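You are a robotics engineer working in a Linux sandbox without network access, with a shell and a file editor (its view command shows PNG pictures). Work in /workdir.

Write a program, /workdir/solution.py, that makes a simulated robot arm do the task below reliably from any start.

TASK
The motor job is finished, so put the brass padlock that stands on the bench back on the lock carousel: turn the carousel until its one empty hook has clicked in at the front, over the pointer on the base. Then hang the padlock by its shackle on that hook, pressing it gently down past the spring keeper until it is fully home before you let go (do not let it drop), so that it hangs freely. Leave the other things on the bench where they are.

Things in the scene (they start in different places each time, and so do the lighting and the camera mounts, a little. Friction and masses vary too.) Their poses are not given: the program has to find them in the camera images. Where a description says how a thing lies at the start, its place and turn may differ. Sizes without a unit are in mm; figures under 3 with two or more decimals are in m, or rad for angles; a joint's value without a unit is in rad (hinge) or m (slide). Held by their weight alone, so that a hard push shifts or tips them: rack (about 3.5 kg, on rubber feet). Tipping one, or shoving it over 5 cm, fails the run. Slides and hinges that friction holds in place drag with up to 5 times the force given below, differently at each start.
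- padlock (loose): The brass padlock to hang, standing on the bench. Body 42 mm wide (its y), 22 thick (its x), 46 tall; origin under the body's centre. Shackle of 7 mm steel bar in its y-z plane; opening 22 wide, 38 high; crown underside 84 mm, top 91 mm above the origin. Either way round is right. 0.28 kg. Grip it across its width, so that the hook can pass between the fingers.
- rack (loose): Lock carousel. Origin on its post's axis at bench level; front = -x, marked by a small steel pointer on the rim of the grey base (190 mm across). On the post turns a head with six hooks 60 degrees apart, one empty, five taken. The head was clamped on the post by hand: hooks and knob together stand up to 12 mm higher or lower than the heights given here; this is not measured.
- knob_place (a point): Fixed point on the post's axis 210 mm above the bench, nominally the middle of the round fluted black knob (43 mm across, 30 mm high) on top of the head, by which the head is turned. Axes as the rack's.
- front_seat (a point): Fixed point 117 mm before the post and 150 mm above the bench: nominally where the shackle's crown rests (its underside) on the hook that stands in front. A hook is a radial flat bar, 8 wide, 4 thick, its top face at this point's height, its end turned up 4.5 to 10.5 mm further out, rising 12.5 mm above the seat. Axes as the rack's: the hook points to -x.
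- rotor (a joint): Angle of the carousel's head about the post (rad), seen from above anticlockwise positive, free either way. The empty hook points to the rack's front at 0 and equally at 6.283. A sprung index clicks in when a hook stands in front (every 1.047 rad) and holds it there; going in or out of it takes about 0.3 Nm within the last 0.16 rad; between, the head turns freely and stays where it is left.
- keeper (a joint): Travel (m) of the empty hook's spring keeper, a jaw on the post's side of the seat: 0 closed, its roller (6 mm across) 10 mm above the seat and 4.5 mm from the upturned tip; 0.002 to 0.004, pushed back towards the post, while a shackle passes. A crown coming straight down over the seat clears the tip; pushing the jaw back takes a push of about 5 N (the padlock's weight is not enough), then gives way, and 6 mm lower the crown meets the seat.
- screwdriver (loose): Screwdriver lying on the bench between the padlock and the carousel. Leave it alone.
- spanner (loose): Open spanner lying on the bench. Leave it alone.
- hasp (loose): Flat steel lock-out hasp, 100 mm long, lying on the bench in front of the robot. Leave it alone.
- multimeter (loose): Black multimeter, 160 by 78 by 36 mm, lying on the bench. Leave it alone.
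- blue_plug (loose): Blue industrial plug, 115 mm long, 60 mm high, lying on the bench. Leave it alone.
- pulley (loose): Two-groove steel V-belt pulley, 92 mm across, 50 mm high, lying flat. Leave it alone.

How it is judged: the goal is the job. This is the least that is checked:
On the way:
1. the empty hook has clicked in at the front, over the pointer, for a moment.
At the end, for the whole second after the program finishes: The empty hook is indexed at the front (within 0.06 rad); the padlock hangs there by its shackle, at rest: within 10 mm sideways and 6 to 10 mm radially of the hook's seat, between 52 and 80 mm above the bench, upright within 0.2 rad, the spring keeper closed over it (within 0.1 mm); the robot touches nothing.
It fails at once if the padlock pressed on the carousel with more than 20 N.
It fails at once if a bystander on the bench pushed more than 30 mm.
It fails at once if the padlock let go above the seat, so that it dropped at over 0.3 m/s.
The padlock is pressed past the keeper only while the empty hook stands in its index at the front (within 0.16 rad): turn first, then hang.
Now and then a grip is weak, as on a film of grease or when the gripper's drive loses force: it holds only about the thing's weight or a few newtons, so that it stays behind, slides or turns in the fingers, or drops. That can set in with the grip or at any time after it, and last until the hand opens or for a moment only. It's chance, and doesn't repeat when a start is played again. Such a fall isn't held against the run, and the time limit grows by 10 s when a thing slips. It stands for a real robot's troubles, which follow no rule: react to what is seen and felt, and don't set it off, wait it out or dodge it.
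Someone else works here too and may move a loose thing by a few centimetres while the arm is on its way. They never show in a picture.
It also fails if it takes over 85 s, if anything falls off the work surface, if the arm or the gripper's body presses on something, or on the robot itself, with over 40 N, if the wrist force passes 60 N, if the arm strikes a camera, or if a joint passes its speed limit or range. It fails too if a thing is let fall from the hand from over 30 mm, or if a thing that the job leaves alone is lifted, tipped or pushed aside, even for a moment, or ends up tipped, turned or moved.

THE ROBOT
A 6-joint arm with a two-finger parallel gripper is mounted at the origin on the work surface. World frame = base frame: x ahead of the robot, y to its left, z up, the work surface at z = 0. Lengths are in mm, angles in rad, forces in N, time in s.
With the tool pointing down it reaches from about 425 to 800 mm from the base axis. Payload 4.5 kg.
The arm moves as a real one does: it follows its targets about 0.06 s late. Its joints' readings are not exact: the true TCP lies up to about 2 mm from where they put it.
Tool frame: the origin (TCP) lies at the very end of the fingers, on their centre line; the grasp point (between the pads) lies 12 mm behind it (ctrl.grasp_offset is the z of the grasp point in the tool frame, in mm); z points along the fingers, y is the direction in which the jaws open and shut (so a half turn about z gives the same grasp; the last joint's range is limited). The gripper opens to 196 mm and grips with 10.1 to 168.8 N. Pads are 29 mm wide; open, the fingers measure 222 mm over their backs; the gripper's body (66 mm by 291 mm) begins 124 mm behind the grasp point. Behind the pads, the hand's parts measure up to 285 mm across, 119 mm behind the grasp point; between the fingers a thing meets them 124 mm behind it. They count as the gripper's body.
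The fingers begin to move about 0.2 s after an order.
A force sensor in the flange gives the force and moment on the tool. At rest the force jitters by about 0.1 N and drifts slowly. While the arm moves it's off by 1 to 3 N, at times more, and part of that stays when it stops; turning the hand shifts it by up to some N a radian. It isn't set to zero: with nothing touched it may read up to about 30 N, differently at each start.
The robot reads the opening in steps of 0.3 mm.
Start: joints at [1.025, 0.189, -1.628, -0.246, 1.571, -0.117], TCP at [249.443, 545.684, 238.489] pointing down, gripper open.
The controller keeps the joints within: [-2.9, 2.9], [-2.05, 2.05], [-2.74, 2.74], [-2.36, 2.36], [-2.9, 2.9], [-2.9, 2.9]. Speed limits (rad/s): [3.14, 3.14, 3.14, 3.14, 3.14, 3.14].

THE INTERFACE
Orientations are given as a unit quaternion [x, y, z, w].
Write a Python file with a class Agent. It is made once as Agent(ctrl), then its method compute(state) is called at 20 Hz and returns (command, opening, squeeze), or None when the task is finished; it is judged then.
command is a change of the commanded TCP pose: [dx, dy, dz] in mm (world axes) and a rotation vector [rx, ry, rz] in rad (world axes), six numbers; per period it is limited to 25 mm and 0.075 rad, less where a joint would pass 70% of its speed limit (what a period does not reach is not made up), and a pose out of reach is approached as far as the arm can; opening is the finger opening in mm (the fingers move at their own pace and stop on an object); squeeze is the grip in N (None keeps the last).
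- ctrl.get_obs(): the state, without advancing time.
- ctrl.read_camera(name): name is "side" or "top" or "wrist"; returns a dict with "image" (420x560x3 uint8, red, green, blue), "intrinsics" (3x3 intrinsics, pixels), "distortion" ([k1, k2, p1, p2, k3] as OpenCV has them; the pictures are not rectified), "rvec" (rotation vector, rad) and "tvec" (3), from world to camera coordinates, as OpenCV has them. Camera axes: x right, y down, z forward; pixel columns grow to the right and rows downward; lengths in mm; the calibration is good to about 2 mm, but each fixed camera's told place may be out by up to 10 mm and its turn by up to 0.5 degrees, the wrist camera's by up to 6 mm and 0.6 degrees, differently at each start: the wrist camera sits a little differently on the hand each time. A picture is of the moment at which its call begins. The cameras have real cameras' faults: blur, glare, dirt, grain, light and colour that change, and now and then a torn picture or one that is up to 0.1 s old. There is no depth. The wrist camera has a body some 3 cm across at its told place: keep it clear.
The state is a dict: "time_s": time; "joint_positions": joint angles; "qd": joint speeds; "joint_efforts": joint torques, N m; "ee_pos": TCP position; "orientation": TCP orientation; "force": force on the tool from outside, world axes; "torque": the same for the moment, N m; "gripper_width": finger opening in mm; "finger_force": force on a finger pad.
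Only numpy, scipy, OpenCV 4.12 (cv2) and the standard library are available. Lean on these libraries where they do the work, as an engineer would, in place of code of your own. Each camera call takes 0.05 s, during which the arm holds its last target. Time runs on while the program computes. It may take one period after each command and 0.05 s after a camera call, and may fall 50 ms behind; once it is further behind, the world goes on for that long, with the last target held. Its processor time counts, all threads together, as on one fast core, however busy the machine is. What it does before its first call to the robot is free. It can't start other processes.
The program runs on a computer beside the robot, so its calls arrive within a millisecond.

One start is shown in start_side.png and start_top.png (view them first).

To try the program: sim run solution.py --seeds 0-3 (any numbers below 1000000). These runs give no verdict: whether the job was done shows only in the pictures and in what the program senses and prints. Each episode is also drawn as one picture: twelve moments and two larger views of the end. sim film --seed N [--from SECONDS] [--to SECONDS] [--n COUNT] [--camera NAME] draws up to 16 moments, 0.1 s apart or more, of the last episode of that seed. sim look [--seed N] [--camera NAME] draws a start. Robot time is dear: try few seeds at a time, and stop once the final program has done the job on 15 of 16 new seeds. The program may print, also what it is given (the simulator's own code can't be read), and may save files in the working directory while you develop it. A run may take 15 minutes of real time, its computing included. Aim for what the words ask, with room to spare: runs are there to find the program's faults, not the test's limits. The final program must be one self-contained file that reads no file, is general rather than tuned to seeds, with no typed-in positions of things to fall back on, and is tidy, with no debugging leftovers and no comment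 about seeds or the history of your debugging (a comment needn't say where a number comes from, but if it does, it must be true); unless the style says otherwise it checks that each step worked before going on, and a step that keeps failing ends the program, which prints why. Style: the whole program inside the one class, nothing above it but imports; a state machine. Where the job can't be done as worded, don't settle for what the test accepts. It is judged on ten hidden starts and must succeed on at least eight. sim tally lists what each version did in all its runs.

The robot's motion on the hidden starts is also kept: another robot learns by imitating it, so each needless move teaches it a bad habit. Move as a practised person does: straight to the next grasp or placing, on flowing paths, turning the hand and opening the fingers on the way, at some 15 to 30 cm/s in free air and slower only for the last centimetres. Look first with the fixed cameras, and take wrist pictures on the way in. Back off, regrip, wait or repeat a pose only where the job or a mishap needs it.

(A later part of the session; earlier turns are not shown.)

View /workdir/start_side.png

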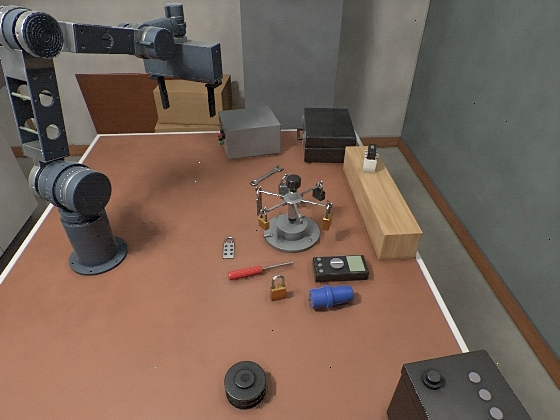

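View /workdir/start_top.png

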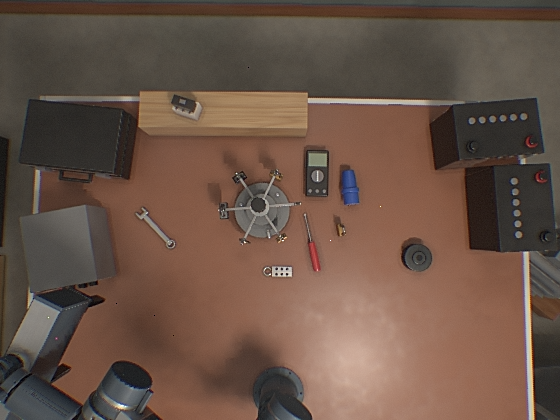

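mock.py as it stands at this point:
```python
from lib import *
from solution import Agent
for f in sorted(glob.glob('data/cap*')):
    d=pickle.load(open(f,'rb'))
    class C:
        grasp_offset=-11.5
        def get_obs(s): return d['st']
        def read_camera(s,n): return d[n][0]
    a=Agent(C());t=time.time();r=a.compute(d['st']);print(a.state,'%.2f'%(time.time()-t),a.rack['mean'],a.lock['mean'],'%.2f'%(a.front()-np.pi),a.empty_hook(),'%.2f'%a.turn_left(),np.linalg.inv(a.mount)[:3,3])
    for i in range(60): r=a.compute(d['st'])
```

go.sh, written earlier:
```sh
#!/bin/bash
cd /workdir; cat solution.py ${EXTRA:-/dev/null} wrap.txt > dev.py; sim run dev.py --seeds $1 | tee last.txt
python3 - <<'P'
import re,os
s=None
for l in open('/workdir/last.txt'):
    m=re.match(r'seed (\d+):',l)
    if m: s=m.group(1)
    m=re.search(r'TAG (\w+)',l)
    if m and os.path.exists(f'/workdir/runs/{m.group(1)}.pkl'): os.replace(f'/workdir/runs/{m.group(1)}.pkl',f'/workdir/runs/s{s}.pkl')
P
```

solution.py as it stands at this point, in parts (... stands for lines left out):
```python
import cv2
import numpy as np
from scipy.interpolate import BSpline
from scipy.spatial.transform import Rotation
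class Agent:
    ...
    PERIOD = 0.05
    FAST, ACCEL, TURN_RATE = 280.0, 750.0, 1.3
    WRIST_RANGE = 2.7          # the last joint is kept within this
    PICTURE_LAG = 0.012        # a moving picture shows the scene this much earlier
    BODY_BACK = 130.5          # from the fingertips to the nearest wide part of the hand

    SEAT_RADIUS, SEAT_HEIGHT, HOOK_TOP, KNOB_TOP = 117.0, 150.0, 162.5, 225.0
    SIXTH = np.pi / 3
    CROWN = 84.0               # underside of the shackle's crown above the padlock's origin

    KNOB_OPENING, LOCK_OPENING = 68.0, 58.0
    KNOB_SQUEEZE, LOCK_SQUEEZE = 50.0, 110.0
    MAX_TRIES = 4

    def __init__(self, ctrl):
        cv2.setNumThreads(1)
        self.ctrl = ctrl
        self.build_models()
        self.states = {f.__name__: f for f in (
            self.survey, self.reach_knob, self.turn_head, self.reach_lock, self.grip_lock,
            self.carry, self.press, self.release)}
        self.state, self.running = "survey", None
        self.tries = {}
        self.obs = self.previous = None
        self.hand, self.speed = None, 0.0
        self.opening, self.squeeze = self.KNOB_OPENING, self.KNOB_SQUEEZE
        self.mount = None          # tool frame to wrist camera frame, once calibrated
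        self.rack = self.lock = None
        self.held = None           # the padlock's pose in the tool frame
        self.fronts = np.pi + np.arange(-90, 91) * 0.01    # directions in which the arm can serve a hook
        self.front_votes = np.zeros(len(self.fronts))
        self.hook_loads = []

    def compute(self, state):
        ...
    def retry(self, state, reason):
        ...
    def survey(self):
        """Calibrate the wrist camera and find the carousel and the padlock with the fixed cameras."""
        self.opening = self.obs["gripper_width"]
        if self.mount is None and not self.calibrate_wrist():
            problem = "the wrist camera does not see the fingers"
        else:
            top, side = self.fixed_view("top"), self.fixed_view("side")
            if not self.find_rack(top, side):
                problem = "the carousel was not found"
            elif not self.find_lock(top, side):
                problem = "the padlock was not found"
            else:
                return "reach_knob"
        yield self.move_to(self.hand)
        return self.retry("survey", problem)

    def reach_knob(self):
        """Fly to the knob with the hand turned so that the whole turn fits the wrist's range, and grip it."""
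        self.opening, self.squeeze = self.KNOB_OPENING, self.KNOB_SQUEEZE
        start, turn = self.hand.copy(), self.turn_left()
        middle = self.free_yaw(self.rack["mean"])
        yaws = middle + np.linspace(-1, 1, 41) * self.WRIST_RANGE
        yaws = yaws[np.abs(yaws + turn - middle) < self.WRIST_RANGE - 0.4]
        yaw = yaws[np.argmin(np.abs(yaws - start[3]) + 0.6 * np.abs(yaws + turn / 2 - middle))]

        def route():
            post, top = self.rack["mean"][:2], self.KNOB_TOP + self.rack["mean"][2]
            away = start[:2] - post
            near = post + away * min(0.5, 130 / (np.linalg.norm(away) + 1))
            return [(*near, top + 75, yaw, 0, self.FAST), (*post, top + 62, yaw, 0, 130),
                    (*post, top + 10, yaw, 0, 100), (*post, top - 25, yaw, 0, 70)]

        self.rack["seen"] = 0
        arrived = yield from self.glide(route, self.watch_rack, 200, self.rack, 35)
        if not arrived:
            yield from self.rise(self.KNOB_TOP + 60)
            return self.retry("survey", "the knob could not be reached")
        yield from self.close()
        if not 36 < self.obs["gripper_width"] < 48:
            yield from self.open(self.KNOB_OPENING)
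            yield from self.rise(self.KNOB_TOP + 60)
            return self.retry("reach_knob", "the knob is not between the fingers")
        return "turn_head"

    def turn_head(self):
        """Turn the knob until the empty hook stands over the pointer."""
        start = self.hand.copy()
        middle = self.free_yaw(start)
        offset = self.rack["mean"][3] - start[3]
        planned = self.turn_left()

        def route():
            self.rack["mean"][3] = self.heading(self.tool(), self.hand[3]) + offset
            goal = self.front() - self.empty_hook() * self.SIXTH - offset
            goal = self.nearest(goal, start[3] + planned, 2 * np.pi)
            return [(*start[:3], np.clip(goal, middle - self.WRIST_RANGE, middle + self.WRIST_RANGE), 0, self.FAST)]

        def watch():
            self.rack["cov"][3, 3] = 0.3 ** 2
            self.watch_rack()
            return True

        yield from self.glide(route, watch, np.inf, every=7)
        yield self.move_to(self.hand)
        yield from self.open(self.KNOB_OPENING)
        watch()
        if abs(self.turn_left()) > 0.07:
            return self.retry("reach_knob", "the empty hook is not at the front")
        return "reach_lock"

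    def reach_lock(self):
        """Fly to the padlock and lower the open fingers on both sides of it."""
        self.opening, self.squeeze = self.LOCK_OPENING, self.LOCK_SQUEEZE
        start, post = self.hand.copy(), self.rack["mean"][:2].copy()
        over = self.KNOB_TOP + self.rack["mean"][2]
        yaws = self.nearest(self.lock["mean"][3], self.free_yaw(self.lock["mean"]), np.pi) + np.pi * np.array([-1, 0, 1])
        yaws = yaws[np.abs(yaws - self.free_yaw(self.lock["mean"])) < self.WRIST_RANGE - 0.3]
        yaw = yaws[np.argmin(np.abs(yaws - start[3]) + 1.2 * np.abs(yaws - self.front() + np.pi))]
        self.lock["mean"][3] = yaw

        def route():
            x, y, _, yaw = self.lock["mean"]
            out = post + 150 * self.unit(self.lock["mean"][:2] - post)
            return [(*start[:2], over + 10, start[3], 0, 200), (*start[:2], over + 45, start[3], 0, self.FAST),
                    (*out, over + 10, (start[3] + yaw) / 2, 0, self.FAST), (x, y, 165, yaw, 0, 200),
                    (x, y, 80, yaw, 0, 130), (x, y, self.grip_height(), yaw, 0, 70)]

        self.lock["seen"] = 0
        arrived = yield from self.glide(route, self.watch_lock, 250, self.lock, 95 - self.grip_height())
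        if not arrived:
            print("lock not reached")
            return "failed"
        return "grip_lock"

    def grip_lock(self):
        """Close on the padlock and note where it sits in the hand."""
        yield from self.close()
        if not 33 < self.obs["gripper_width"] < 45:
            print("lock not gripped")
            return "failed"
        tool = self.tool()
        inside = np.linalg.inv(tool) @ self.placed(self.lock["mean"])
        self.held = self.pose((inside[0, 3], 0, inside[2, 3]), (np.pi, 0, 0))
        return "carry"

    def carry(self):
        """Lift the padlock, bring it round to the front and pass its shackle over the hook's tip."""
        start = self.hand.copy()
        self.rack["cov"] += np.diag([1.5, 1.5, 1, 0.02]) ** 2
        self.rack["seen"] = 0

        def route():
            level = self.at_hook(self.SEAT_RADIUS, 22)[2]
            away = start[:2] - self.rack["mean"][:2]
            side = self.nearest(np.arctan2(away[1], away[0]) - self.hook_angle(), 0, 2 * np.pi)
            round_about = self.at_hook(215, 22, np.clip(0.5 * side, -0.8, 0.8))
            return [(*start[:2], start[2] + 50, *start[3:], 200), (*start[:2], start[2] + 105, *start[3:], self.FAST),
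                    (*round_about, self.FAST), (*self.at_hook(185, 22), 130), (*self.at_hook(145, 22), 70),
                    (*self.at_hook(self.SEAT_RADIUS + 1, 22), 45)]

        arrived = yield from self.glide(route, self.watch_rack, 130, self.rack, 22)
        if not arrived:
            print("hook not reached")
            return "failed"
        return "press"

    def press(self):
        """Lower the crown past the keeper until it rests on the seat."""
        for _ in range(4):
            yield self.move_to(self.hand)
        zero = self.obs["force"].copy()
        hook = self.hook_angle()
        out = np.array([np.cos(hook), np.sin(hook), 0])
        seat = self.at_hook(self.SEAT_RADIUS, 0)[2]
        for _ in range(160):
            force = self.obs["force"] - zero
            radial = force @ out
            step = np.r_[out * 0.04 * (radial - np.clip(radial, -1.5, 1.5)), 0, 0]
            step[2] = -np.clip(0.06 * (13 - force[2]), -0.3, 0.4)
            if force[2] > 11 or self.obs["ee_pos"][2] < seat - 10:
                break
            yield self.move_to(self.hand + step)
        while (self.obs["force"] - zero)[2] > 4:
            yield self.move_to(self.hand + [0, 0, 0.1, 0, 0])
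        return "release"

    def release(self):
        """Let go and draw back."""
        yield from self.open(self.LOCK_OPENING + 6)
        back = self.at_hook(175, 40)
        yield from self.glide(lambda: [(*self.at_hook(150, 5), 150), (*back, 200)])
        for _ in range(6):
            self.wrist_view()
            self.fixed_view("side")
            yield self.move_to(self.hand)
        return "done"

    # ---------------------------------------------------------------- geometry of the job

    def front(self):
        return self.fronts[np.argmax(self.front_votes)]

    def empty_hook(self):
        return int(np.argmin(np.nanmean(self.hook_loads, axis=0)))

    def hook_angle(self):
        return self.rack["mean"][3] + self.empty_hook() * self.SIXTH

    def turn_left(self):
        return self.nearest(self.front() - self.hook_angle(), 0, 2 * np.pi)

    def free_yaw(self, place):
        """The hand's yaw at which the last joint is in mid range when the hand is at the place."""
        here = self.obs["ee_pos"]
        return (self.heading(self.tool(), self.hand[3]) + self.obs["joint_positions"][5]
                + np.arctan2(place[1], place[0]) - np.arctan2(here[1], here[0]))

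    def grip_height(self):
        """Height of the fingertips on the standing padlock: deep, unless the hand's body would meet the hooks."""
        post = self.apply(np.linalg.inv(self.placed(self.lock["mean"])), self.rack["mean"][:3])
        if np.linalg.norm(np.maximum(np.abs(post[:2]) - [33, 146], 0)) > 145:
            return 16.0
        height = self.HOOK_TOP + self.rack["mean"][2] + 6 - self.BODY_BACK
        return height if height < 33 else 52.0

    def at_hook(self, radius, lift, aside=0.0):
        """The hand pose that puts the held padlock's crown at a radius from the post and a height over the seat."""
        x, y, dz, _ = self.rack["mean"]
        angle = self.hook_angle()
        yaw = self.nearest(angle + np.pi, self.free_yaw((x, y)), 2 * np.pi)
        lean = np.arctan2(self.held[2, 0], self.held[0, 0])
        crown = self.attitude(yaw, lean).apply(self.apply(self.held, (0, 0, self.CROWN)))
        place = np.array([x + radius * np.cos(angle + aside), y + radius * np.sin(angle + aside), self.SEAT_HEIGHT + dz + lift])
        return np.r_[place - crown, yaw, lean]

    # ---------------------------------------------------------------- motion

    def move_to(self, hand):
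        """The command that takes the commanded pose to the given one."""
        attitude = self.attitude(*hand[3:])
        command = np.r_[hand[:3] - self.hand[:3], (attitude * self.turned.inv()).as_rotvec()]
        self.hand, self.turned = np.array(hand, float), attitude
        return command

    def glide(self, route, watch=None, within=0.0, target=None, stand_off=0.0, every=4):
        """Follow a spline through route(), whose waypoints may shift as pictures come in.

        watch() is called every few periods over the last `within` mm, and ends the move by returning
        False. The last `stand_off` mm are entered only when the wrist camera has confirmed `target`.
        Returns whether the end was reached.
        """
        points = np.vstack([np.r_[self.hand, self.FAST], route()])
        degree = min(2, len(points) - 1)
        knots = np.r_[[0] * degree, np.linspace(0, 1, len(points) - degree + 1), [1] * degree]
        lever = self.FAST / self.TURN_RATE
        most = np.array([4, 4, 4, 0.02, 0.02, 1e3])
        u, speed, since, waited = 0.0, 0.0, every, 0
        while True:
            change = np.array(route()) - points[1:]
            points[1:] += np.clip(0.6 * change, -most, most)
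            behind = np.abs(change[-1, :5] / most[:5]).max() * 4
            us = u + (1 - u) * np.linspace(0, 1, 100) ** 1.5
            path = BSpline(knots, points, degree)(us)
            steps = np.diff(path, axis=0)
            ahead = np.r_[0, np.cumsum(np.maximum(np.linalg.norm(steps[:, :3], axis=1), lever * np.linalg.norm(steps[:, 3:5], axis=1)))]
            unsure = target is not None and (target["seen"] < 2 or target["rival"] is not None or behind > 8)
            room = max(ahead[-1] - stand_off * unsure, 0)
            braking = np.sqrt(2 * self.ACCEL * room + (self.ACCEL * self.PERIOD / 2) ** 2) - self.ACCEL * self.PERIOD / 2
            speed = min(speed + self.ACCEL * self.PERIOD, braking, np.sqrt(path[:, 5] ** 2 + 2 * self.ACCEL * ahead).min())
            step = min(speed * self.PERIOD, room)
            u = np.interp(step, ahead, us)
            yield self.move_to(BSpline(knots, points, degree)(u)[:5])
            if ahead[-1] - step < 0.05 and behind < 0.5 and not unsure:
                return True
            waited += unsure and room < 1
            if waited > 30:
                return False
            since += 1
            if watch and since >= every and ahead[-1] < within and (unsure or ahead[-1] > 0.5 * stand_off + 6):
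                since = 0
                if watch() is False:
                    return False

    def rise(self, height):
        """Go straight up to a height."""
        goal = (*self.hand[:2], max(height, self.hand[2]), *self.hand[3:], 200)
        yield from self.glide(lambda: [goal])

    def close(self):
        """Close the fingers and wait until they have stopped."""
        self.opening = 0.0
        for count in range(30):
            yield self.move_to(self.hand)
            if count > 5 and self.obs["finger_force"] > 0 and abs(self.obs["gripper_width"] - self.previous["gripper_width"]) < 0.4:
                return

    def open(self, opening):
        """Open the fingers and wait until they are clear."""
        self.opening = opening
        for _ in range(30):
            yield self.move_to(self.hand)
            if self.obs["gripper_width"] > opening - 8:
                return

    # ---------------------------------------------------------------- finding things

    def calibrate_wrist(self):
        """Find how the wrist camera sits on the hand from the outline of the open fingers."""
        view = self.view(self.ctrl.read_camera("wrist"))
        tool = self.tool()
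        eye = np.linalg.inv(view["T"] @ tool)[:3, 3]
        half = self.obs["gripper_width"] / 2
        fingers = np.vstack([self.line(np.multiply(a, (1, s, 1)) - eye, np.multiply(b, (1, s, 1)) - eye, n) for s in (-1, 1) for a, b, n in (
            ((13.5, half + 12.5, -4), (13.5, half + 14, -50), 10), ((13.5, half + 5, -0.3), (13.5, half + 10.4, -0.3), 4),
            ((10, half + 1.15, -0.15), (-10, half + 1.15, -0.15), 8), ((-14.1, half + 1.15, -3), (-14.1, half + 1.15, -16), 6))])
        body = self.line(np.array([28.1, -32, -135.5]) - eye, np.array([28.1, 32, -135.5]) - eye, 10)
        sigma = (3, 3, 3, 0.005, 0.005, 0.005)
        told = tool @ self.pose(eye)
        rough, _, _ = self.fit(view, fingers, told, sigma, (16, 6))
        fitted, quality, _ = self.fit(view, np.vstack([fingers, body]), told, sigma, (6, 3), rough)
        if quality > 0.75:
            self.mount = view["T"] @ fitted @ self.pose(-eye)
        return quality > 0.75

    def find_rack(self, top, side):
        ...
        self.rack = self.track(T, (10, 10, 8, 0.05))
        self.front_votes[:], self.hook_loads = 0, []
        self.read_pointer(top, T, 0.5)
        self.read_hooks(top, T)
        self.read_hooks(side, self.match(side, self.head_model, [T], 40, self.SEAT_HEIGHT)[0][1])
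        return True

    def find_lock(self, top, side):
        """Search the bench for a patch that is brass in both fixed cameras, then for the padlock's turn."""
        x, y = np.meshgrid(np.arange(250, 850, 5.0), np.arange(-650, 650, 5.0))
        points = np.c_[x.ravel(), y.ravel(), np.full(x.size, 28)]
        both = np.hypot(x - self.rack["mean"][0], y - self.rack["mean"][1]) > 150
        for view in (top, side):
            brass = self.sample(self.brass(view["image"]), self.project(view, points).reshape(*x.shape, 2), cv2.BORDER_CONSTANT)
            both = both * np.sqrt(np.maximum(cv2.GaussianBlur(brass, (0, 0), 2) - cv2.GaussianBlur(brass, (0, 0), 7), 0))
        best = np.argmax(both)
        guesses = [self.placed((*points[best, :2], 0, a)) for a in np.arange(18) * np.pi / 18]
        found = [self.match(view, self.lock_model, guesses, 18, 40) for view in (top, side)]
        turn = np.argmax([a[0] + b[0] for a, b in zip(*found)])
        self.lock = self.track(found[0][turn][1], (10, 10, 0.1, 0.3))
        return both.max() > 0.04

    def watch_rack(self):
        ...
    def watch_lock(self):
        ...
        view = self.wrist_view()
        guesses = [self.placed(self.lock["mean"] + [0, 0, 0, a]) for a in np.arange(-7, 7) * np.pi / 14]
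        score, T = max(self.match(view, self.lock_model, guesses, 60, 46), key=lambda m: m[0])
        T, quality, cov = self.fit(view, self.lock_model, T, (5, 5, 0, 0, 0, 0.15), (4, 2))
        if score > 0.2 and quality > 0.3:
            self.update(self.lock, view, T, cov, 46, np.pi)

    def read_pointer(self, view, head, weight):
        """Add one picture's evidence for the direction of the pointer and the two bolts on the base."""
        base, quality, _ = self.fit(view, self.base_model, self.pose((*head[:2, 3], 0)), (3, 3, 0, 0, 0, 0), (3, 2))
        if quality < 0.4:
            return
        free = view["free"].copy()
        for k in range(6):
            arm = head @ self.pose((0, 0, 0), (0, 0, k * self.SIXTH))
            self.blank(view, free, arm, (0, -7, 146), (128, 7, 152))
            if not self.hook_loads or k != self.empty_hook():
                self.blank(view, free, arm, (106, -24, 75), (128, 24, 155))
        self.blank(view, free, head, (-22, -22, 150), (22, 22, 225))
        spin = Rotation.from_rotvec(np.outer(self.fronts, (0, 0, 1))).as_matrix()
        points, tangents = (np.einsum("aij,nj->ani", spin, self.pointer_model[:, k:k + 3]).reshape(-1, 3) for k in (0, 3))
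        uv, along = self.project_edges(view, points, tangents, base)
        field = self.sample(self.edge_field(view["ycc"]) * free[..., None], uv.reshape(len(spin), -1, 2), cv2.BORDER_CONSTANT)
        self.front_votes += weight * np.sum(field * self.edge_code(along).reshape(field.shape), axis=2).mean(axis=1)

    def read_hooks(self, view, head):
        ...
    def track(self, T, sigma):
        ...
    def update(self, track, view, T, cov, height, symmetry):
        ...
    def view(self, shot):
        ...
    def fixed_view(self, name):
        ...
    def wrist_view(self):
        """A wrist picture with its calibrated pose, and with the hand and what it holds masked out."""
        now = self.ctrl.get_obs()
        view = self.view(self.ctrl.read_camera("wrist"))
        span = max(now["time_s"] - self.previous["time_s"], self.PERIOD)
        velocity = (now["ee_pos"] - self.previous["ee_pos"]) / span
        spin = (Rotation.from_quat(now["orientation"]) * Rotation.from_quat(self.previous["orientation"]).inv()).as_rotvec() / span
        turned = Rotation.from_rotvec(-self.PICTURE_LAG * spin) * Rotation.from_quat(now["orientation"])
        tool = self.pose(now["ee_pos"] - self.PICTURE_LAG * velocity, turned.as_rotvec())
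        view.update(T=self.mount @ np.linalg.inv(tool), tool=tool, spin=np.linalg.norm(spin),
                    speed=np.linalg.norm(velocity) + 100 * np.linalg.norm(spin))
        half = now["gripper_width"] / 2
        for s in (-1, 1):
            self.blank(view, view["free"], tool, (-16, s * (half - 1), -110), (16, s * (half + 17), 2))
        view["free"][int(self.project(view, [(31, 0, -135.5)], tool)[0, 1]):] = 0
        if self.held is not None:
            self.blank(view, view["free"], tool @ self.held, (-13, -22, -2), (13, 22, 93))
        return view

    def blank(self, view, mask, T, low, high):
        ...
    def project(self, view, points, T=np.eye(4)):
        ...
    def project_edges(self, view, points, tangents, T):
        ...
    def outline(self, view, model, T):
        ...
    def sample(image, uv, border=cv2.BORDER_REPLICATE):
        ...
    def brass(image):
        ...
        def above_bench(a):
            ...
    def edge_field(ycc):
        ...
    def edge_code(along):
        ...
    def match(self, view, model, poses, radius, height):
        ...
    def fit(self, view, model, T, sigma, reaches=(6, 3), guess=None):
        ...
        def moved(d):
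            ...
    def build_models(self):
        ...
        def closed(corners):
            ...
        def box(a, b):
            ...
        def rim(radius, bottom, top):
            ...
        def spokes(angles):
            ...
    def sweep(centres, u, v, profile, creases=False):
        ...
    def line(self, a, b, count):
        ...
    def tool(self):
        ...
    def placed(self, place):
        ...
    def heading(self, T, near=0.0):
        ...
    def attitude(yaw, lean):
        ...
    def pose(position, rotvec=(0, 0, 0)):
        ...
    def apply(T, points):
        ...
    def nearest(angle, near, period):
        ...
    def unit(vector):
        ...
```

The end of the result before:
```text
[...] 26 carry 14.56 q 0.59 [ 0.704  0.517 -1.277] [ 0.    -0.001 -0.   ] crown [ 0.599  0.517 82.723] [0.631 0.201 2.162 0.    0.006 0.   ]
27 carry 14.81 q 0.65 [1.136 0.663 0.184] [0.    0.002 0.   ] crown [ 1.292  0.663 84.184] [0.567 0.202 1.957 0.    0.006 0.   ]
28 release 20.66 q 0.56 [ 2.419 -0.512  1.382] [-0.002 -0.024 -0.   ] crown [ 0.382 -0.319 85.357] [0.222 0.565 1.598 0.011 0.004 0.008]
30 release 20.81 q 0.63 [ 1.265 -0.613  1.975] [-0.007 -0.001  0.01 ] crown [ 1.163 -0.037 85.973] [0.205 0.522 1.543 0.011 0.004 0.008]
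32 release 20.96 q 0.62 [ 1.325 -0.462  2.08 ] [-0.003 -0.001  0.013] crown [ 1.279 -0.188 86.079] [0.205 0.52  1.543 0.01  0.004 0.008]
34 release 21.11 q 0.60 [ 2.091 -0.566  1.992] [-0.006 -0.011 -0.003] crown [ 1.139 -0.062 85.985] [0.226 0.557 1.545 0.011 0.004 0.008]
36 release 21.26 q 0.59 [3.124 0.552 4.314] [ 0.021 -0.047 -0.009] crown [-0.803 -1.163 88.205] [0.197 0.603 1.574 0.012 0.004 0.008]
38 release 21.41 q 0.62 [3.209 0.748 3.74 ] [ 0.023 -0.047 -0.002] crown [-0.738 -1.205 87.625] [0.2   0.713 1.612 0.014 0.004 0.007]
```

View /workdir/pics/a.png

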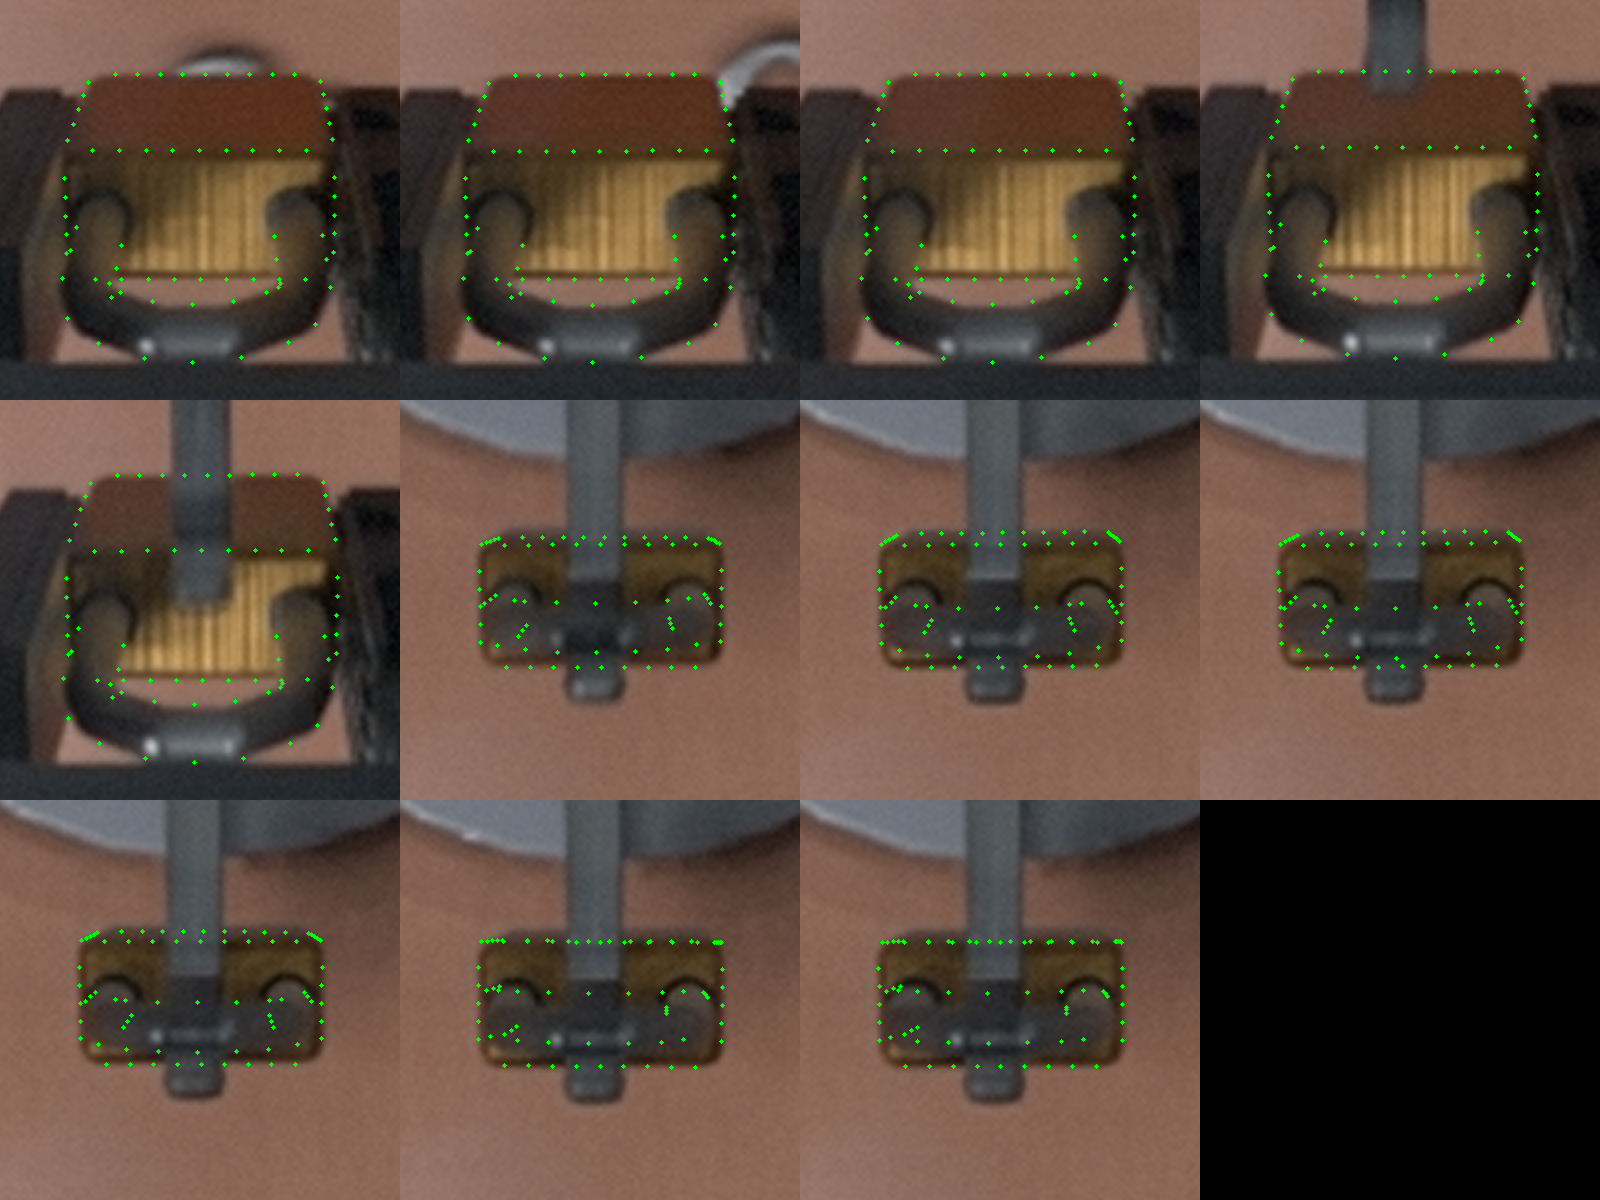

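```bash
cd /workdir; cat > ed.py <<'E'
import re
s=open('solution.py').read()
a=s.index('    def turn_head(self):'); b=s.index('    # ---------------------------------------------------------------- geometry of the job')
s=s[:a]+'''    def turn_head(self):
        """Turn the knob until the empty hook stands over the pointer, watching that the head follows."""
        start, middle = self.hand.copy(), self.free_yaw(self.hand)
        planned = self.turn_left()
        offset = self.rack["mean"][3] - start[3]

        def route():
            goal = self.nearest(self.front() - self.empty_hook() * self.SIXTH - offset, start[3] + planned, 2 * np.pi)
            return [(*start[:3], np.clip(goal, middle - self.WRIST_RANGE, middle + self.WRIST_RANGE), 0, self.FAST)]

        def follows():
            expected = self.heading(self.tool(), self.hand[3]) + offset
            view = self.wrist_view()
            sighting = self.sight_head(view, self.SIXTH / 2)
            self.rack["mean"][3] = expected
            if sighting is not None:
                # A slipping head can only fall behind, and by less than a sixth between two pictures.
                angle = self.nearest(self.heading(sighting[0]), expected - 0.38 * np.sign(planned), self.SIXTH)
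                self.read_pointer(view, self.placed((*sighting[0][:3, 3], angle)), 0.5)
                if abs(angle - expected) > 0.05 + 0.03 * view["spin"]:
                    self.rack["mean"][3] = angle
                    return False
            return True

        yield from self.glide(route, follows, every=12, until=lambda: self.obs["finger_force"] < 0.3 * self.squeeze)
        yield from self.open(self.KNOB_OPENING)
        follows()
        self.rack["cov"] += np.diag([1, 1, 0, 0.05]) ** 2
        if abs(self.turn_left()) < 0.06:
            return "reach_lock"
        if abs(self.hand[3] + self.turn_left() - middle) > self.WRIST_RANGE - 0.1:
            return self.retry("reach_knob", "the empty hook is not at the front")
        yield from self.close()
        return self.retry("turn_head", "the empty hook is not at the front")

    def reach_lock(self):
        """Fly to the standing padlock and lower the open fingers on both sides of it."""
        self.opening, self.squeeze = self.LOCK_OPENING, self.LOCK_SQUEEZE
        start = self.hand.copy()
        self.lock["mean"][3] = self.choose_yaw(self.lock["mean"])
        self.lock["seen"] = 0

        def route():
            x, y, _, yaw = self.lock["mean"]
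            return self.descent(start, (x, y, self.grip_height(), yaw), 95)

        if not (yield from self.glide(route, self.watch_lock, 260, self.lock, 95 - self.grip_height())):
            return self.retry("search", "the padlock could not be reached")
        return "grip_lock"

    def grip_lock(self):
        """Close on the padlock and note where it sits in the hand."""
        yield from self.close()
        if not 33 < self.obs["gripper_width"] < 45:
            yield from self.open(self.LOCK_OPENING)
            return self.retry("search", "the padlock is not between the fingers")
        if self.obs["finger_force"] < 0.3 * self.squeeze:
            yield from self.open(self.LOCK_OPENING)
            return self.retry("grip_lock", "the grip is weak")
        self.take(self.placed(self.lock["mean"]))
        return "carry"

    def carry(self):
        """Lift the padlock, bring it round to the front and pass its shackle over the hook's tip."""
        start = self.hand.copy()
        self.rack["cov"] += np.diag([1.5, 1.5, 1, 0.02]) ** 2
        self.rack["seen"], self.slipped = 0, False
        away = start[:2] - self.rack["mean"][:2]
        side = self.nearest(np.arctan2(away[1], away[0]) - self.hook_angle(), 0, 2 * np.pi)
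        on_bench, checked = self.lock_height() < 10, False

        def route():
            level = self.at_hook(self.SEAT_RADIUS, self.THREAD_LIFT)[2]
            if not on_bench:
                lift = []
            elif np.linalg.norm(away) < 175:    # out from under the hooks first
                clear = self.rack["mean"][:2] + 195 * self.unit(away)
                lift = [(*start[:2], start[2] + 25, *start[3:], 120), (*clear, start[2] + 25, *start[3:], 150), (*clear, level, *start[3:], 200)]
            else:
                lift = [(*start[:2], start[2] + 50, *start[3:], 200), (*start[:2], level + 15, *start[3:], self.FAST)]
            detour = [(*self.at_hook(225, self.THREAD_LIFT, np.clip(0.5 * side, -0.8, 0.8)), self.FAST)] * int(abs(side) > 0.3)
            return lift + detour + [(*self.at_hook(radius, self.THREAD_LIFT), speed)
                                    for radius, speed in ((195, 130), (150, 70), (self.SEAT_RADIUS + self.aim, 50))]

        def lost_grip():
            nonlocal checked
            if on_bench and not checked and self.hand[2] > start[2] + 18:
                checked = True
                self.watch_held(self.wrist_view())
            return self.slipped or abs(self.obs["gripper_width"] - self.grip_width) > 2

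        def watch():
            view = self.wrist_view()
            self.watch_held(view)
            self.watch_rack(view)

        arrived = yield from self.glide(route, watch, 160, self.rack, 40, until=lost_grip)
        if lost_grip():
            return self.retry("after_slip", "the padlock slipped")
        if arrived and abs(self.turn_left()) < 0.1:
            return "press"
        return self.retry("put_down", "the empty hook is not where it was left")

    def press(self):
        """Lower the crown past the keeper until it presses on the seat, yielding to radial force."""
        out = np.array([np.cos(self.hook_angle()), np.sin(self.hook_angle()), 0])
        seat = self.at_hook(self.SEAT_RADIUS, 0)[2]
        free, stalled = [], 0
        while True:
            lift = self.obs["ee_pos"][2] - seat
            if lift > 18 or not free:
                free.append(self.obs["force"])
            force = self.obs["force"] - np.median(free[-4:], axis=0)
            stalled += force[2] > 11
            if force[2] > 9 and lift < 4.5:
                outcome = "home" if lift > -4.5 else "slid"
                break
            if lift < -6 or abs(self.obs["gripper_width"] - self.grip_width) > 2:
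                outcome = "slid"
                break
            if stalled > 8 or np.linalg.norm(force) > 16:
                outcome = "stuck"
                break
            pace = np.interp(lift, (3, 6, 16, 19), (0.35, 0.6, 0.6, 1.2))
            radial = force @ out
            step = 0.04 * (radial - np.clip(radial, -2, 2)) * out - [0, 0, np.clip(0.1 * (12 - force[2]), -0.5, pace)]
            yield self.move_to(self.hand + np.r_[step, 0, 0])
        if outcome == "home":
            return "release"
        if outcome == "slid":
            return self.retry("after_slip", "the padlock slid in the fingers")
        self.aim += 2.5 * np.sign(force @ out) if abs(force @ out) > 2 else 2.5 - 3 * self.aim
        self.aim = np.clip(self.aim, -4, 6)
        yield from self.glide(lambda: [(*self.at_hook(self.SEAT_RADIUS + self.aim, 30), 60)][:0] + [
            (*self.hand[:2], seat + self.THREAD_LIFT, *self.hand[3:], 60), (*self.at_hook(self.SEAT_RADIUS + self.aim, self.THREAD_LIFT), 60)])
        return self.retry("press", "the shackle does not pass the keeper")

    def release(self):
        """Take the pressure off, let go and draw back to where the wrist camera sees the hook."""
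        self.opening = self.LOCK_OPENING + 6
        yield self.move_to(np.r_[self.hand[:2], max(self.hand[2], self.obs["ee_pos"][2]), self.hand[3:]])
        yield from self.open(self.opening)
        self.held = None
        start = self.hand.copy()
        out = np.array([np.cos(self.hook_angle()), np.sin(self.hook_angle())])
        yield from self.glide(lambda: [(*(start[:2] + 30 * out), start[2] + 4, *start[3:], 150),
                                       (*(start[:2] + 50 * out), start[2] + 25, start[3], 0, 200)])
        return "inspect"

    def inspect(self):
        """See whether the padlock hangs on the seat, sits on top of the keeper, or is gone."""
        heights = []
        for _ in range(5):
            yield self.move_to(self.hand)
            view = self.wrist_view()
            self.watch_rack(view)
            height = self.hanging_height(view)
            heights += [height] * (height is not None)
            if len(heights) >= 2 and np.ptp(heights[-2:]) < 4:
                break
        if not heights:
            return self.retry("search", "the padlock is not on the hook")
        if np.median(heights) > 7:
            return self.retry("regrip", "the padlock is not past the keeper")
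        if abs(self.turn_left()) > 0.06:
            return self.retry("recentre", "the hook has left its index")
        print(f"{self.obs['time_s']:.1f} s: the padlock hangs on the front hook.")
        return "done"

    def regrip(self):
        """Take hold of the padlock again where it sits on the keeper."""
        self.opening, self.squeeze = self.LOCK_OPENING + 6, self.LOCK_SQUEEZE
        self.held = self.pose((0, 0, self.GRIP_HEIGHT), (np.pi, 0, 0))
        goal = self.at_hook(self.SEAT_RADIUS + 1.5, 11)
        before = self.at_hook(145, 11)
        yield from self.glide(lambda: [(*before, 120), (*goal, 60)])
        yield from self.close()
        self.grip_width = self.obs["gripper_width"]
        if not 39 < self.grip_width < 45:
            return self.retry("release", "the padlock is not between the fingers")
        return "press"

    def after_slip(self):
        """Find out what became of the padlock, and go on from there."""
        for _ in range(4):
            yield self.move_to(self.hand)
        found = self.obs["gripper_width"] > 30 and (self.find_held() or self.find_held())
        self.grip_width = self.obs["gripper_width"]
        crown = self.apply(self.tool() @ self.held, (0, 0, self.CROWN)) - self.rack["mean"][:3]
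        at_hook = np.linalg.norm(crown[:2]) < 124 and crown[2] > 140
        if self.obs["gripper_width"] <= 30:
            self.held = None
            return "release" if at_hook else "search"
        if at_hook:
            return "press" if found and crown[2] > self.SEAT_HEIGHT + 16 else "release"
        if found and np.linalg.norm(self.hand[:2] - self.lock["mean"][:2]) > 25:
            return "carry"
        return "put_down"

    def put_down(self):
        """Stand the padlock where it was picked up, and let go."""
        start, (x, y) = self.hand.copy(), self.lock["mean"][:2]
        lean = np.arctan2(self.held[2, 0], self.held[0, 0])
        height = -self.attitude(0, lean).apply(self.held[:3, 3])[2]
        way = []
        if np.linalg.norm(start[:2] - self.rack["mean"][:2]) < 175 and self.lock_height() > 50:
            way = [(*self.at_hook(200, self.THREAD_LIFT), 120)]
        if np.linalg.norm(start[:2] - (x, y)) > 25:
            way += [(x, y, height + 110, self.lock["mean"][3], lean, self.FAST), (x, y, height + 50, self.lock["mean"][3], lean, 150)]
        yield from self.glide(lambda: way + [(x, y, min(start[2], height + 6), self.lock["mean"][3], lean, 100)])
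        yield from self.touch_down(height - 6)
        yield from self.open(self.LOCK_OPENING)
        self.held = None
        self.lock["cov"] += np.diag([4, 4, 0, 0.1]) ** 2
        return "reach_lock" if abs(self.turn_left()) < 0.1 else "recentre"

    def recentre(self):
        """Go up and back to the knob."""
        yield from self.rise(self.KNOB_TOP + 50)
        return "reach_knob"

    def search(self):
        """Rise to where the wrist camera overlooks the place, and look for the padlock on the bench."""
        self.opening = self.LOCK_OPENING + 30
        start = self.hand.copy()
        back = start[:2] - 25 * np.array([np.cos(start[3]), np.sin(start[3])])
        if start[2] < 190:
            yield from self.glide(lambda: [(*start[:2], max(start[2], 130), start[3], 0, 200), (*back, 200, start[3], 0, 200)])
        yield self.move_to(self.hand)
        wrist, side, top = self.wrist_view(), self.fixed_view("side"), self.fixed_view("top")
        if self.find_lock(wrist, side, 105) or self.find_lock(top, side, 105):
            return "reach_lock"
        return self.retry("search", "the padlock was not found on the bench")

'''+s[b:]
s=s.replace('''        yield from self.glide(lambda: [(*self.at_hook(self.SEAT_RADIUS + self.aim, 30), 60)][:0] + [
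            (*self.hand[:2], seat + self.THREAD_LIFT, *self.hand[3:], 60), (*self.at_hook(self.SEAT_RADIUS + self.aim, self.THREAD_LIFT), 60)])
''','''        way = [(*self.hand[:2], seat + self.THREAD_LIFT, *self.hand[3:], 60), (*self.at_hook(self.SEAT_RADIUS + self.aim, self.THREAD_LIFT), 60)]
        yield from self.glide(lambda: way)
''')
s=s.replace('''self.survey, self.reach_knob, self.turn_head, self.reach_lock, self.grip_lock,
            self.carry, self.press, self.release)}''','''self.survey, self.reach_knob, self.turn_head, self.reach_lock, self.grip_lock, self.carry, self.press,
            self.release, self.inspect, self.regrip, self.after_slip, self.put_down, self.recentre, self.search)}''')
s=s.replace('''    KNOB_OPENING,''','''    GRIP_HEIGHT = 16.0         # of the fingertips above the padlock's origin
    THREAD_LIFT = 22.0         # of the crown above the seat while it passes over the hook's tip
    KNOB_OPENING,''',1)
s=s.replace("        self.hand, self.speed = None, 0.0\n","        self.hand = self.turned = None    # the commanded hand pose, and its rotation\n")
s=s.replace("        self.fronts =","        self.grip_width, self.slipped = 0.0, False\n        self.aim = 1.0             # how far outside the seat the crown is lowered\n        self.fronts =")
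s=s.replace("            return 16.0","            return self.GRIP_HEIGHT")
s=s.replace("        return height if height < 33 else 52.0","        return max(height, self.GRIP_HEIGHT) if height < 33 else 52.0")
s=s.replace("self.glide(route, self.watch_rack, 200, self.rack, 35)","self.glide(route, lambda: self.watch_rack(self.wrist_view()), 200, self.rack, 35)")
s=s.replace("elif not self.find_lock(top, side):","elif not self.find_lock(top, side, 150):")
s=s.replace('''    def grip_height(self):''','''    def choose_yaw(self, place):
        """Of the two ways round to grip, the one with the least turning from here and on to the hook."""
        middle = self.free_yaw(place)
        yaws = self.nearest(place[3], middle, np.pi) + np.pi * np.array([-1, 0, 1])
        yaws = yaws[np.abs(yaws - middle) < self.WRIST_RANGE - 0.3]
        return yaws[np.argmin(np.abs(yaws - self.hand[3]) + 1.2 * np.abs(yaws - self.front() + np.pi))]

    def descent(self, start, goal, gate):
        """Waypoints from a hand pose to a grip on the bench, coming straight down from the gate's height."""
        x, y, z, yaw = goal
        post, over = self.rack["mean"][:2], self.KNOB_TOP + self.rack["mean"][2]
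        way = [(x, y, 165, yaw, 0, 200), (x, y, gate - 15, yaw, 0, 130), (x, y, z, yaw, 0, 70)]
        if np.linalg.norm(start[:2] - post) < 40:
            out = post + 150 * self.unit(np.array([x, y]) - post)
            return [(*start[:2], over + 10, start[3], 0, 200), (*start[:2], over + 45, start[3], 0, self.FAST),
                    (*out, over + 10, (start[3] + yaw) / 2, 0, self.FAST)] + way
        return way if start[2] > gate else [(x, y, max(z, start[2] - 5), yaw, 0, 70), way[-1]]

    def take(self, lock):
        """Note the padlock as gripped: the fingers centre it and square it, the rest stays as seen."""
        inside = np.linalg.inv(self.tool()) @ lock
        self.held = self.pose((inside[0, 3], 0, inside[2, 3]), (np.pi, 0, 0))
        self.grip_width = self.obs["gripper_width"]

    def lock_height(self):
        return (self.tool() @ self.held)[2, 3]

    def grip_height(self):''')
a=s.index('    def glide('); b=s.index('    def rise(')
s=s[:a]+'''    def glide(self, route, watch=None, within=np.inf, target=None, stand_off=0.0, every=4, until=None):
        """Follow a spline through route(), whose waypoints may shift as pictures come in.

        watch() is called every few periods over the last `within` mm. The last `stand_off` mm are
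        entered only once the wrist camera has confirmed `target`. The move is braked to a halt if
        watch() returns False, until() is true or the hand hits something.
        Returns whether the end was reached.
        """
        points = np.vstack([np.r_[self.hand, self.FAST], route()])
        degree = min(2, len(points) - 1)
        knots = np.r_[[0] * degree, np.linspace(0, 1, len(points) - degree + 1), [1] * degree]
        lever = self.FAST / self.TURN_RATE
        most = np.array([4, 4, 4, 0.02, 0.02, self.FAST])
        gain = self.ACCEL * self.PERIOD
        forces = [self.obs["force"]] * 4
        u, speed, since, waited, halt = 0.0, 0.0, 0, 0, False
        while True:
            change = np.array(route()) - points[1:]
            points[1:] += np.clip(0.6 * change, -most, most) * (not halt)
            behind = 4 * np.abs(change[-1, :5] / most[:5]).max()
            spline = BSpline(knots, points, degree)
            us = u + (1 - u) * np.linspace(0, 1, 100) ** 1.5
            path = spline(us)
            steps = np.diff(path, axis=0)
            ahead = np.r_[0, np.cumsum(np.maximum(np.linalg.norm(steps[:, :3], axis=1), lever * np.linalg.norm(steps[:, 3:5], axis=1)))]
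            unsure = target is not None and (target["seen"] < 2 or target["rival"] is not None or behind > 8)
            room = max(ahead[-1] - stand_off * unsure, 0)
            speed = min(speed - 3 * gain if halt else speed + gain,
                        np.sqrt(2 * self.ACCEL * room + gain ** 2 / 4) - gain / 2,
                        np.sqrt(path[:, 5] ** 2 + 2 * self.ACCEL * ahead).min())
            if halt and speed <= 0:
                return False
            step = min(speed * self.PERIOD, room)
            u = np.interp(step, ahead, us)
            yield self.move_to(spline(u)[:5])
            if ahead[-1] - step < 0.3 and behind < 0.5 and not unsure and not halt:
                return True
            waited += unsure and room < 1
            since += 1
            forces = forces[1:] + [self.obs["force"]]
            halt = halt or waited > 30 or np.linalg.norm(forces[-1] - forces[0]) > 22 or bool(until and until())
            if watch and not halt and since >= every and ahead[-1] < within and (unsure or ahead[-1] > 0.3 * stand_off + 8):
                since, halt = 0, watch() is False

    def touch_down(self, lowest):
        """Go down slowly until the bench is felt."""
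        yield self.move_to(self.hand)
        yield self.move_to(self.hand)
        free = self.obs["force"][2]
        while self.hand[2] > lowest and self.obs["force"][2] - free < 4:
            yield self.move_to(self.hand - [0, 0, 0.8, 0, 0])

'''+s[b:]
a=s.index('    def find_lock('); b=s.index('    def read_pointer(')
s=s[:a]+'''    def find_lock(self, above, side, keep_off):
        """Search the bench for a patch that is brass in both views, then for the padlock's turn."""
        x, y = np.meshgrid(np.arange(250, 850, 5.0), np.arange(-650, 650, 5.0))
        points = np.c_[x.ravel(), y.ravel(), np.full(x.size, 28)]
        both = np.hypot(x - self.rack["mean"][0], y - self.rack["mean"][1]) > keep_off
        for view in (above, side):
            uv = self.project(view, points).reshape(*x.shape, 2)
            brass = self.sample(self.brass(view["image"]) * view["free"], uv, cv2.BORDER_CONSTANT)
            both = both * np.sqrt(np.maximum(cv2.GaussianBlur(brass, (0, 0), 2) - cv2.GaussianBlur(brass, (0, 0), 7), 0))
        if both.max() < 0.04:
            return False
        guesses = [self.placed((*points[np.argmax(both), :2], 0, a)) for a in np.arange(18) * np.pi / 18]
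        found = [self.match(view, self.lock_model, guesses, 18, 40) for view in (above, side)]
        turn = np.argmax([a[0] + b[0] for a, b in zip(*found)])
        self.lock = self.track(found[0][turn][1], (10, 10, 0.1, 0.3))
        return True

    def sight_head(self, view, spread):
        """The head's pose and its covariance in a wrist picture, searched `spread` to either side; or None."""
        guesses = [self.placed(self.rack["mean"] + [0, 0, 0, a]) for a in np.linspace(-spread, spread, 1 + int(spread / 0.04))]
        base = self.base_model - np.r_[0, 0, self.rack["mean"][2], np.zeros(10)]
        score, T = max(self.match(view, np.vstack([self.head_model, base]), guesses, 55, self.SEAT_HEIGHT), key=lambda m: m[0])
        T, quality, cov = self.fit(view, self.head_model, T, (10, 10, 8, 0, 0, 0.1))
        return (T, cov) if score > 0.15 and quality > 0.25 else None

    def watch_rack(self, view):
        """Update the head's pose, the pointer's direction and the hooks' loads from a wrist picture."""
        before = self.rack["mean"].copy()
        sighting = self.sight_head(view, self.SIXTH / 2 if self.rack["missed"] else 0.08)
        self.rack["missed"] = sighting is None or not self.update(self.rack, view, *sighting, self.SEAT_HEIGHT, self.SIXTH)
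        if self.rack["missed"]:
            return
        jump = self.rack["mean"] - before
        if np.linalg.norm(jump[:2]) > 12:    # the whole carousel was moved, and its pointer with it
            self.front_votes = np.interp(self.fronts - jump[3], self.fronts, self.front_votes)
        T = self.placed((*sighting[0][:3, 3], self.nearest(self.heading(sighting[0]), self.rack["mean"][3], self.SIXTH)))
        self.read_pointer(view, T, 1.0)
        if self.state == "reach_knob" and not self.hung:
            self.read_hooks(view, T)

    def watch_lock(self):
        """Update the standing padlock's pose from a wrist picture."""
        view = self.wrist_view()
        guesses = [self.placed(self.lock["mean"] + [0, 0, 0, a]) for a in np.arange(-7, 7) * np.pi / 14]
        score, T = max(self.match(view, self.lock_model, guesses, 60, 46), key=lambda m: m[0])
        T, quality, cov = self.fit(view, self.lock_model, T, (5, 5, 0, 0, 0, 0.15), (4, 2))
        if score > 0.2 and quality > 0.3:
            self.update(self.lock, view, T, cov, 46, np.pi)

    def watch_held(self, view):
        """Refine where the padlock sits between the fingers, or note that it is no longer there."""
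        view = dict(view, free=view["past_hand"])
        expected = view["tool"] @ self.held
        T, quality, _ = self.fit(view, self.lock_model, expected, (3, 1, 6, 0, 0.08, 0))
        moved = np.linalg.inv(expected) @ T
        if quality < 0.3 or abs(moved[2, 3]) > 4.5 or abs(self.apply(moved, (0, 0, self.CROWN))[0]) > 3.5:
            self.slipped = True
        else:
            T, _, _ = self.fit(view, self.lock_model, expected, (2, 1, 0, 0, 0, 0), (3, 2))
            self.held = self.held @ self.pose((0.5 * (np.linalg.inv(expected) @ T)[0, 3], 0, 0))

    def find_held(self):
        """Search for the padlock between the fingers after it has slid or turned."""
        view = self.wrist_view()
        view["free"] = view["past_hand"]
        depths = np.arange(0, 44, 7) if self.obs["gripper_width"] > 39 else np.arange(44, 78, 7)
        guesses = [view["tool"] @ self.pose((self.held[0, 3], 0, -10), (0, lean, 0)) @ self.pose((0, 0, depth + 10), (np.pi, 0, 0))
                   for depth in depths for lean in np.linspace(-0.3, 0.3, 5)]
        T, quality, _ = max((self.fit(view, self.lock_model, T, (4, 1, 6, 0, 0.1, 0)) for T in guesses), key=lambda f: f[1])
        if quality > 0.4:
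            self.held = np.linalg.inv(view["tool"]) @ T
        return quality > 0.4

    def hanging_height(self, view):
        """How far above its seat the padlock on the front hook is, or None if there is none."""
        hook = self.placed((*self.rack["mean"][:3], self.hook_angle()))
        guesses = [hook @ self.pose((self.SEAT_RADIUS + 1, 0, self.SEAT_HEIGHT - self.CROWN + lift)) for lift in (0, 6, 12)]
        T, quality, _ = max((self.fit(view, self.lock_model, T, (3, 2, 8, 0.03, 0.03, 0.05)) for T in guesses), key=lambda f: f[1])
        return (np.linalg.inv(guesses[0]) @ T)[2, 3] if quality > 0.35 else None

'''+s[b:]
s=s.replace(''' and not self.hung:''',''':''')
s=s.replace('''        if self.held is not None:
            self.blank(''','''        view["past_hand"] = view["free"].copy()
        if self.held is not None:
            self.blank(''')
open('solution.py','w').write(s)
E
python3 ed.py; python3 mock.py | tail -1; ./go.sh 2-5
```

```text
reach_knob 0.35 [580.899 152.969   0.      0.375] [ 553.379 -341.717    0.       2.618] -0.13 5 -2.60 [  73.038    0.015 -248.84 ]
seed 2: ran (22.05 s, 0.2 s of it while the program computed)
  peaks (forces smoothed over 0.04 s; joint_speed as a share of its limit): {'wrist_N': 16.98, 'joint_speed': 0.7}; upsets: ['padlock was moved 19 mm at 8.4 s']
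  printed:
    12.6 s: the padlock slipped, trying again.
    14.1 s: the padlock slipped, trying again.
    16.4 s: the shackle does not pass the keeper, trying again.
    17.9 s: the shackle does not pass the keeper, trying again.
    20.7 s: the padlock hangs on the front hook.
    TAG 33e0b0d2 done
seed 3: ran (18.92 s, 0.17 s of it while the program computed)
  peaks (forces smoothed over 0.04 s; joint_speed as a share of its limit): {'wrist_N': 13.65, 'joint_speed': 0.55}; upsets: ['padlock was moved 25 mm at 8.6 s']
  printed:
    17.6 s: the padlock hangs on the front hook.
    TAG 52d753e7 done
seed 4: ran (19.11 s, 0.31 s of it while the program computed)
  peaks (forces smoothed over 0.04 s; joint_speed as a share of its limit): {'wrist_N': 13.33, 'joint_speed': 0.43}
  printed:
    17.8 s: the padlock hangs on the front hook.
    TAG 252870c3 done
seed 5: ran (19.64 s, 0.14 s of it while the program computed)
  peaks (forces smoothed over 0.04 s; joint_speed as a share of its limit): {'wrist_N': 12.38, 'joint_speed': 0.43}
  printed:
    18.3 s: the padlock hangs on the front hook.
    TAG b169ae86 done
seed 2 drawn, picture: /workdir/pics/film_15_2.png
seed 3 drawn, picture: /workdir/pics/film_15_3.png
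seed 4 drawn, picture: /workdir/pics/film_15_4.png
seed 5 drawn, picture: /workdir/pics/film_15_5.png
4 run
```

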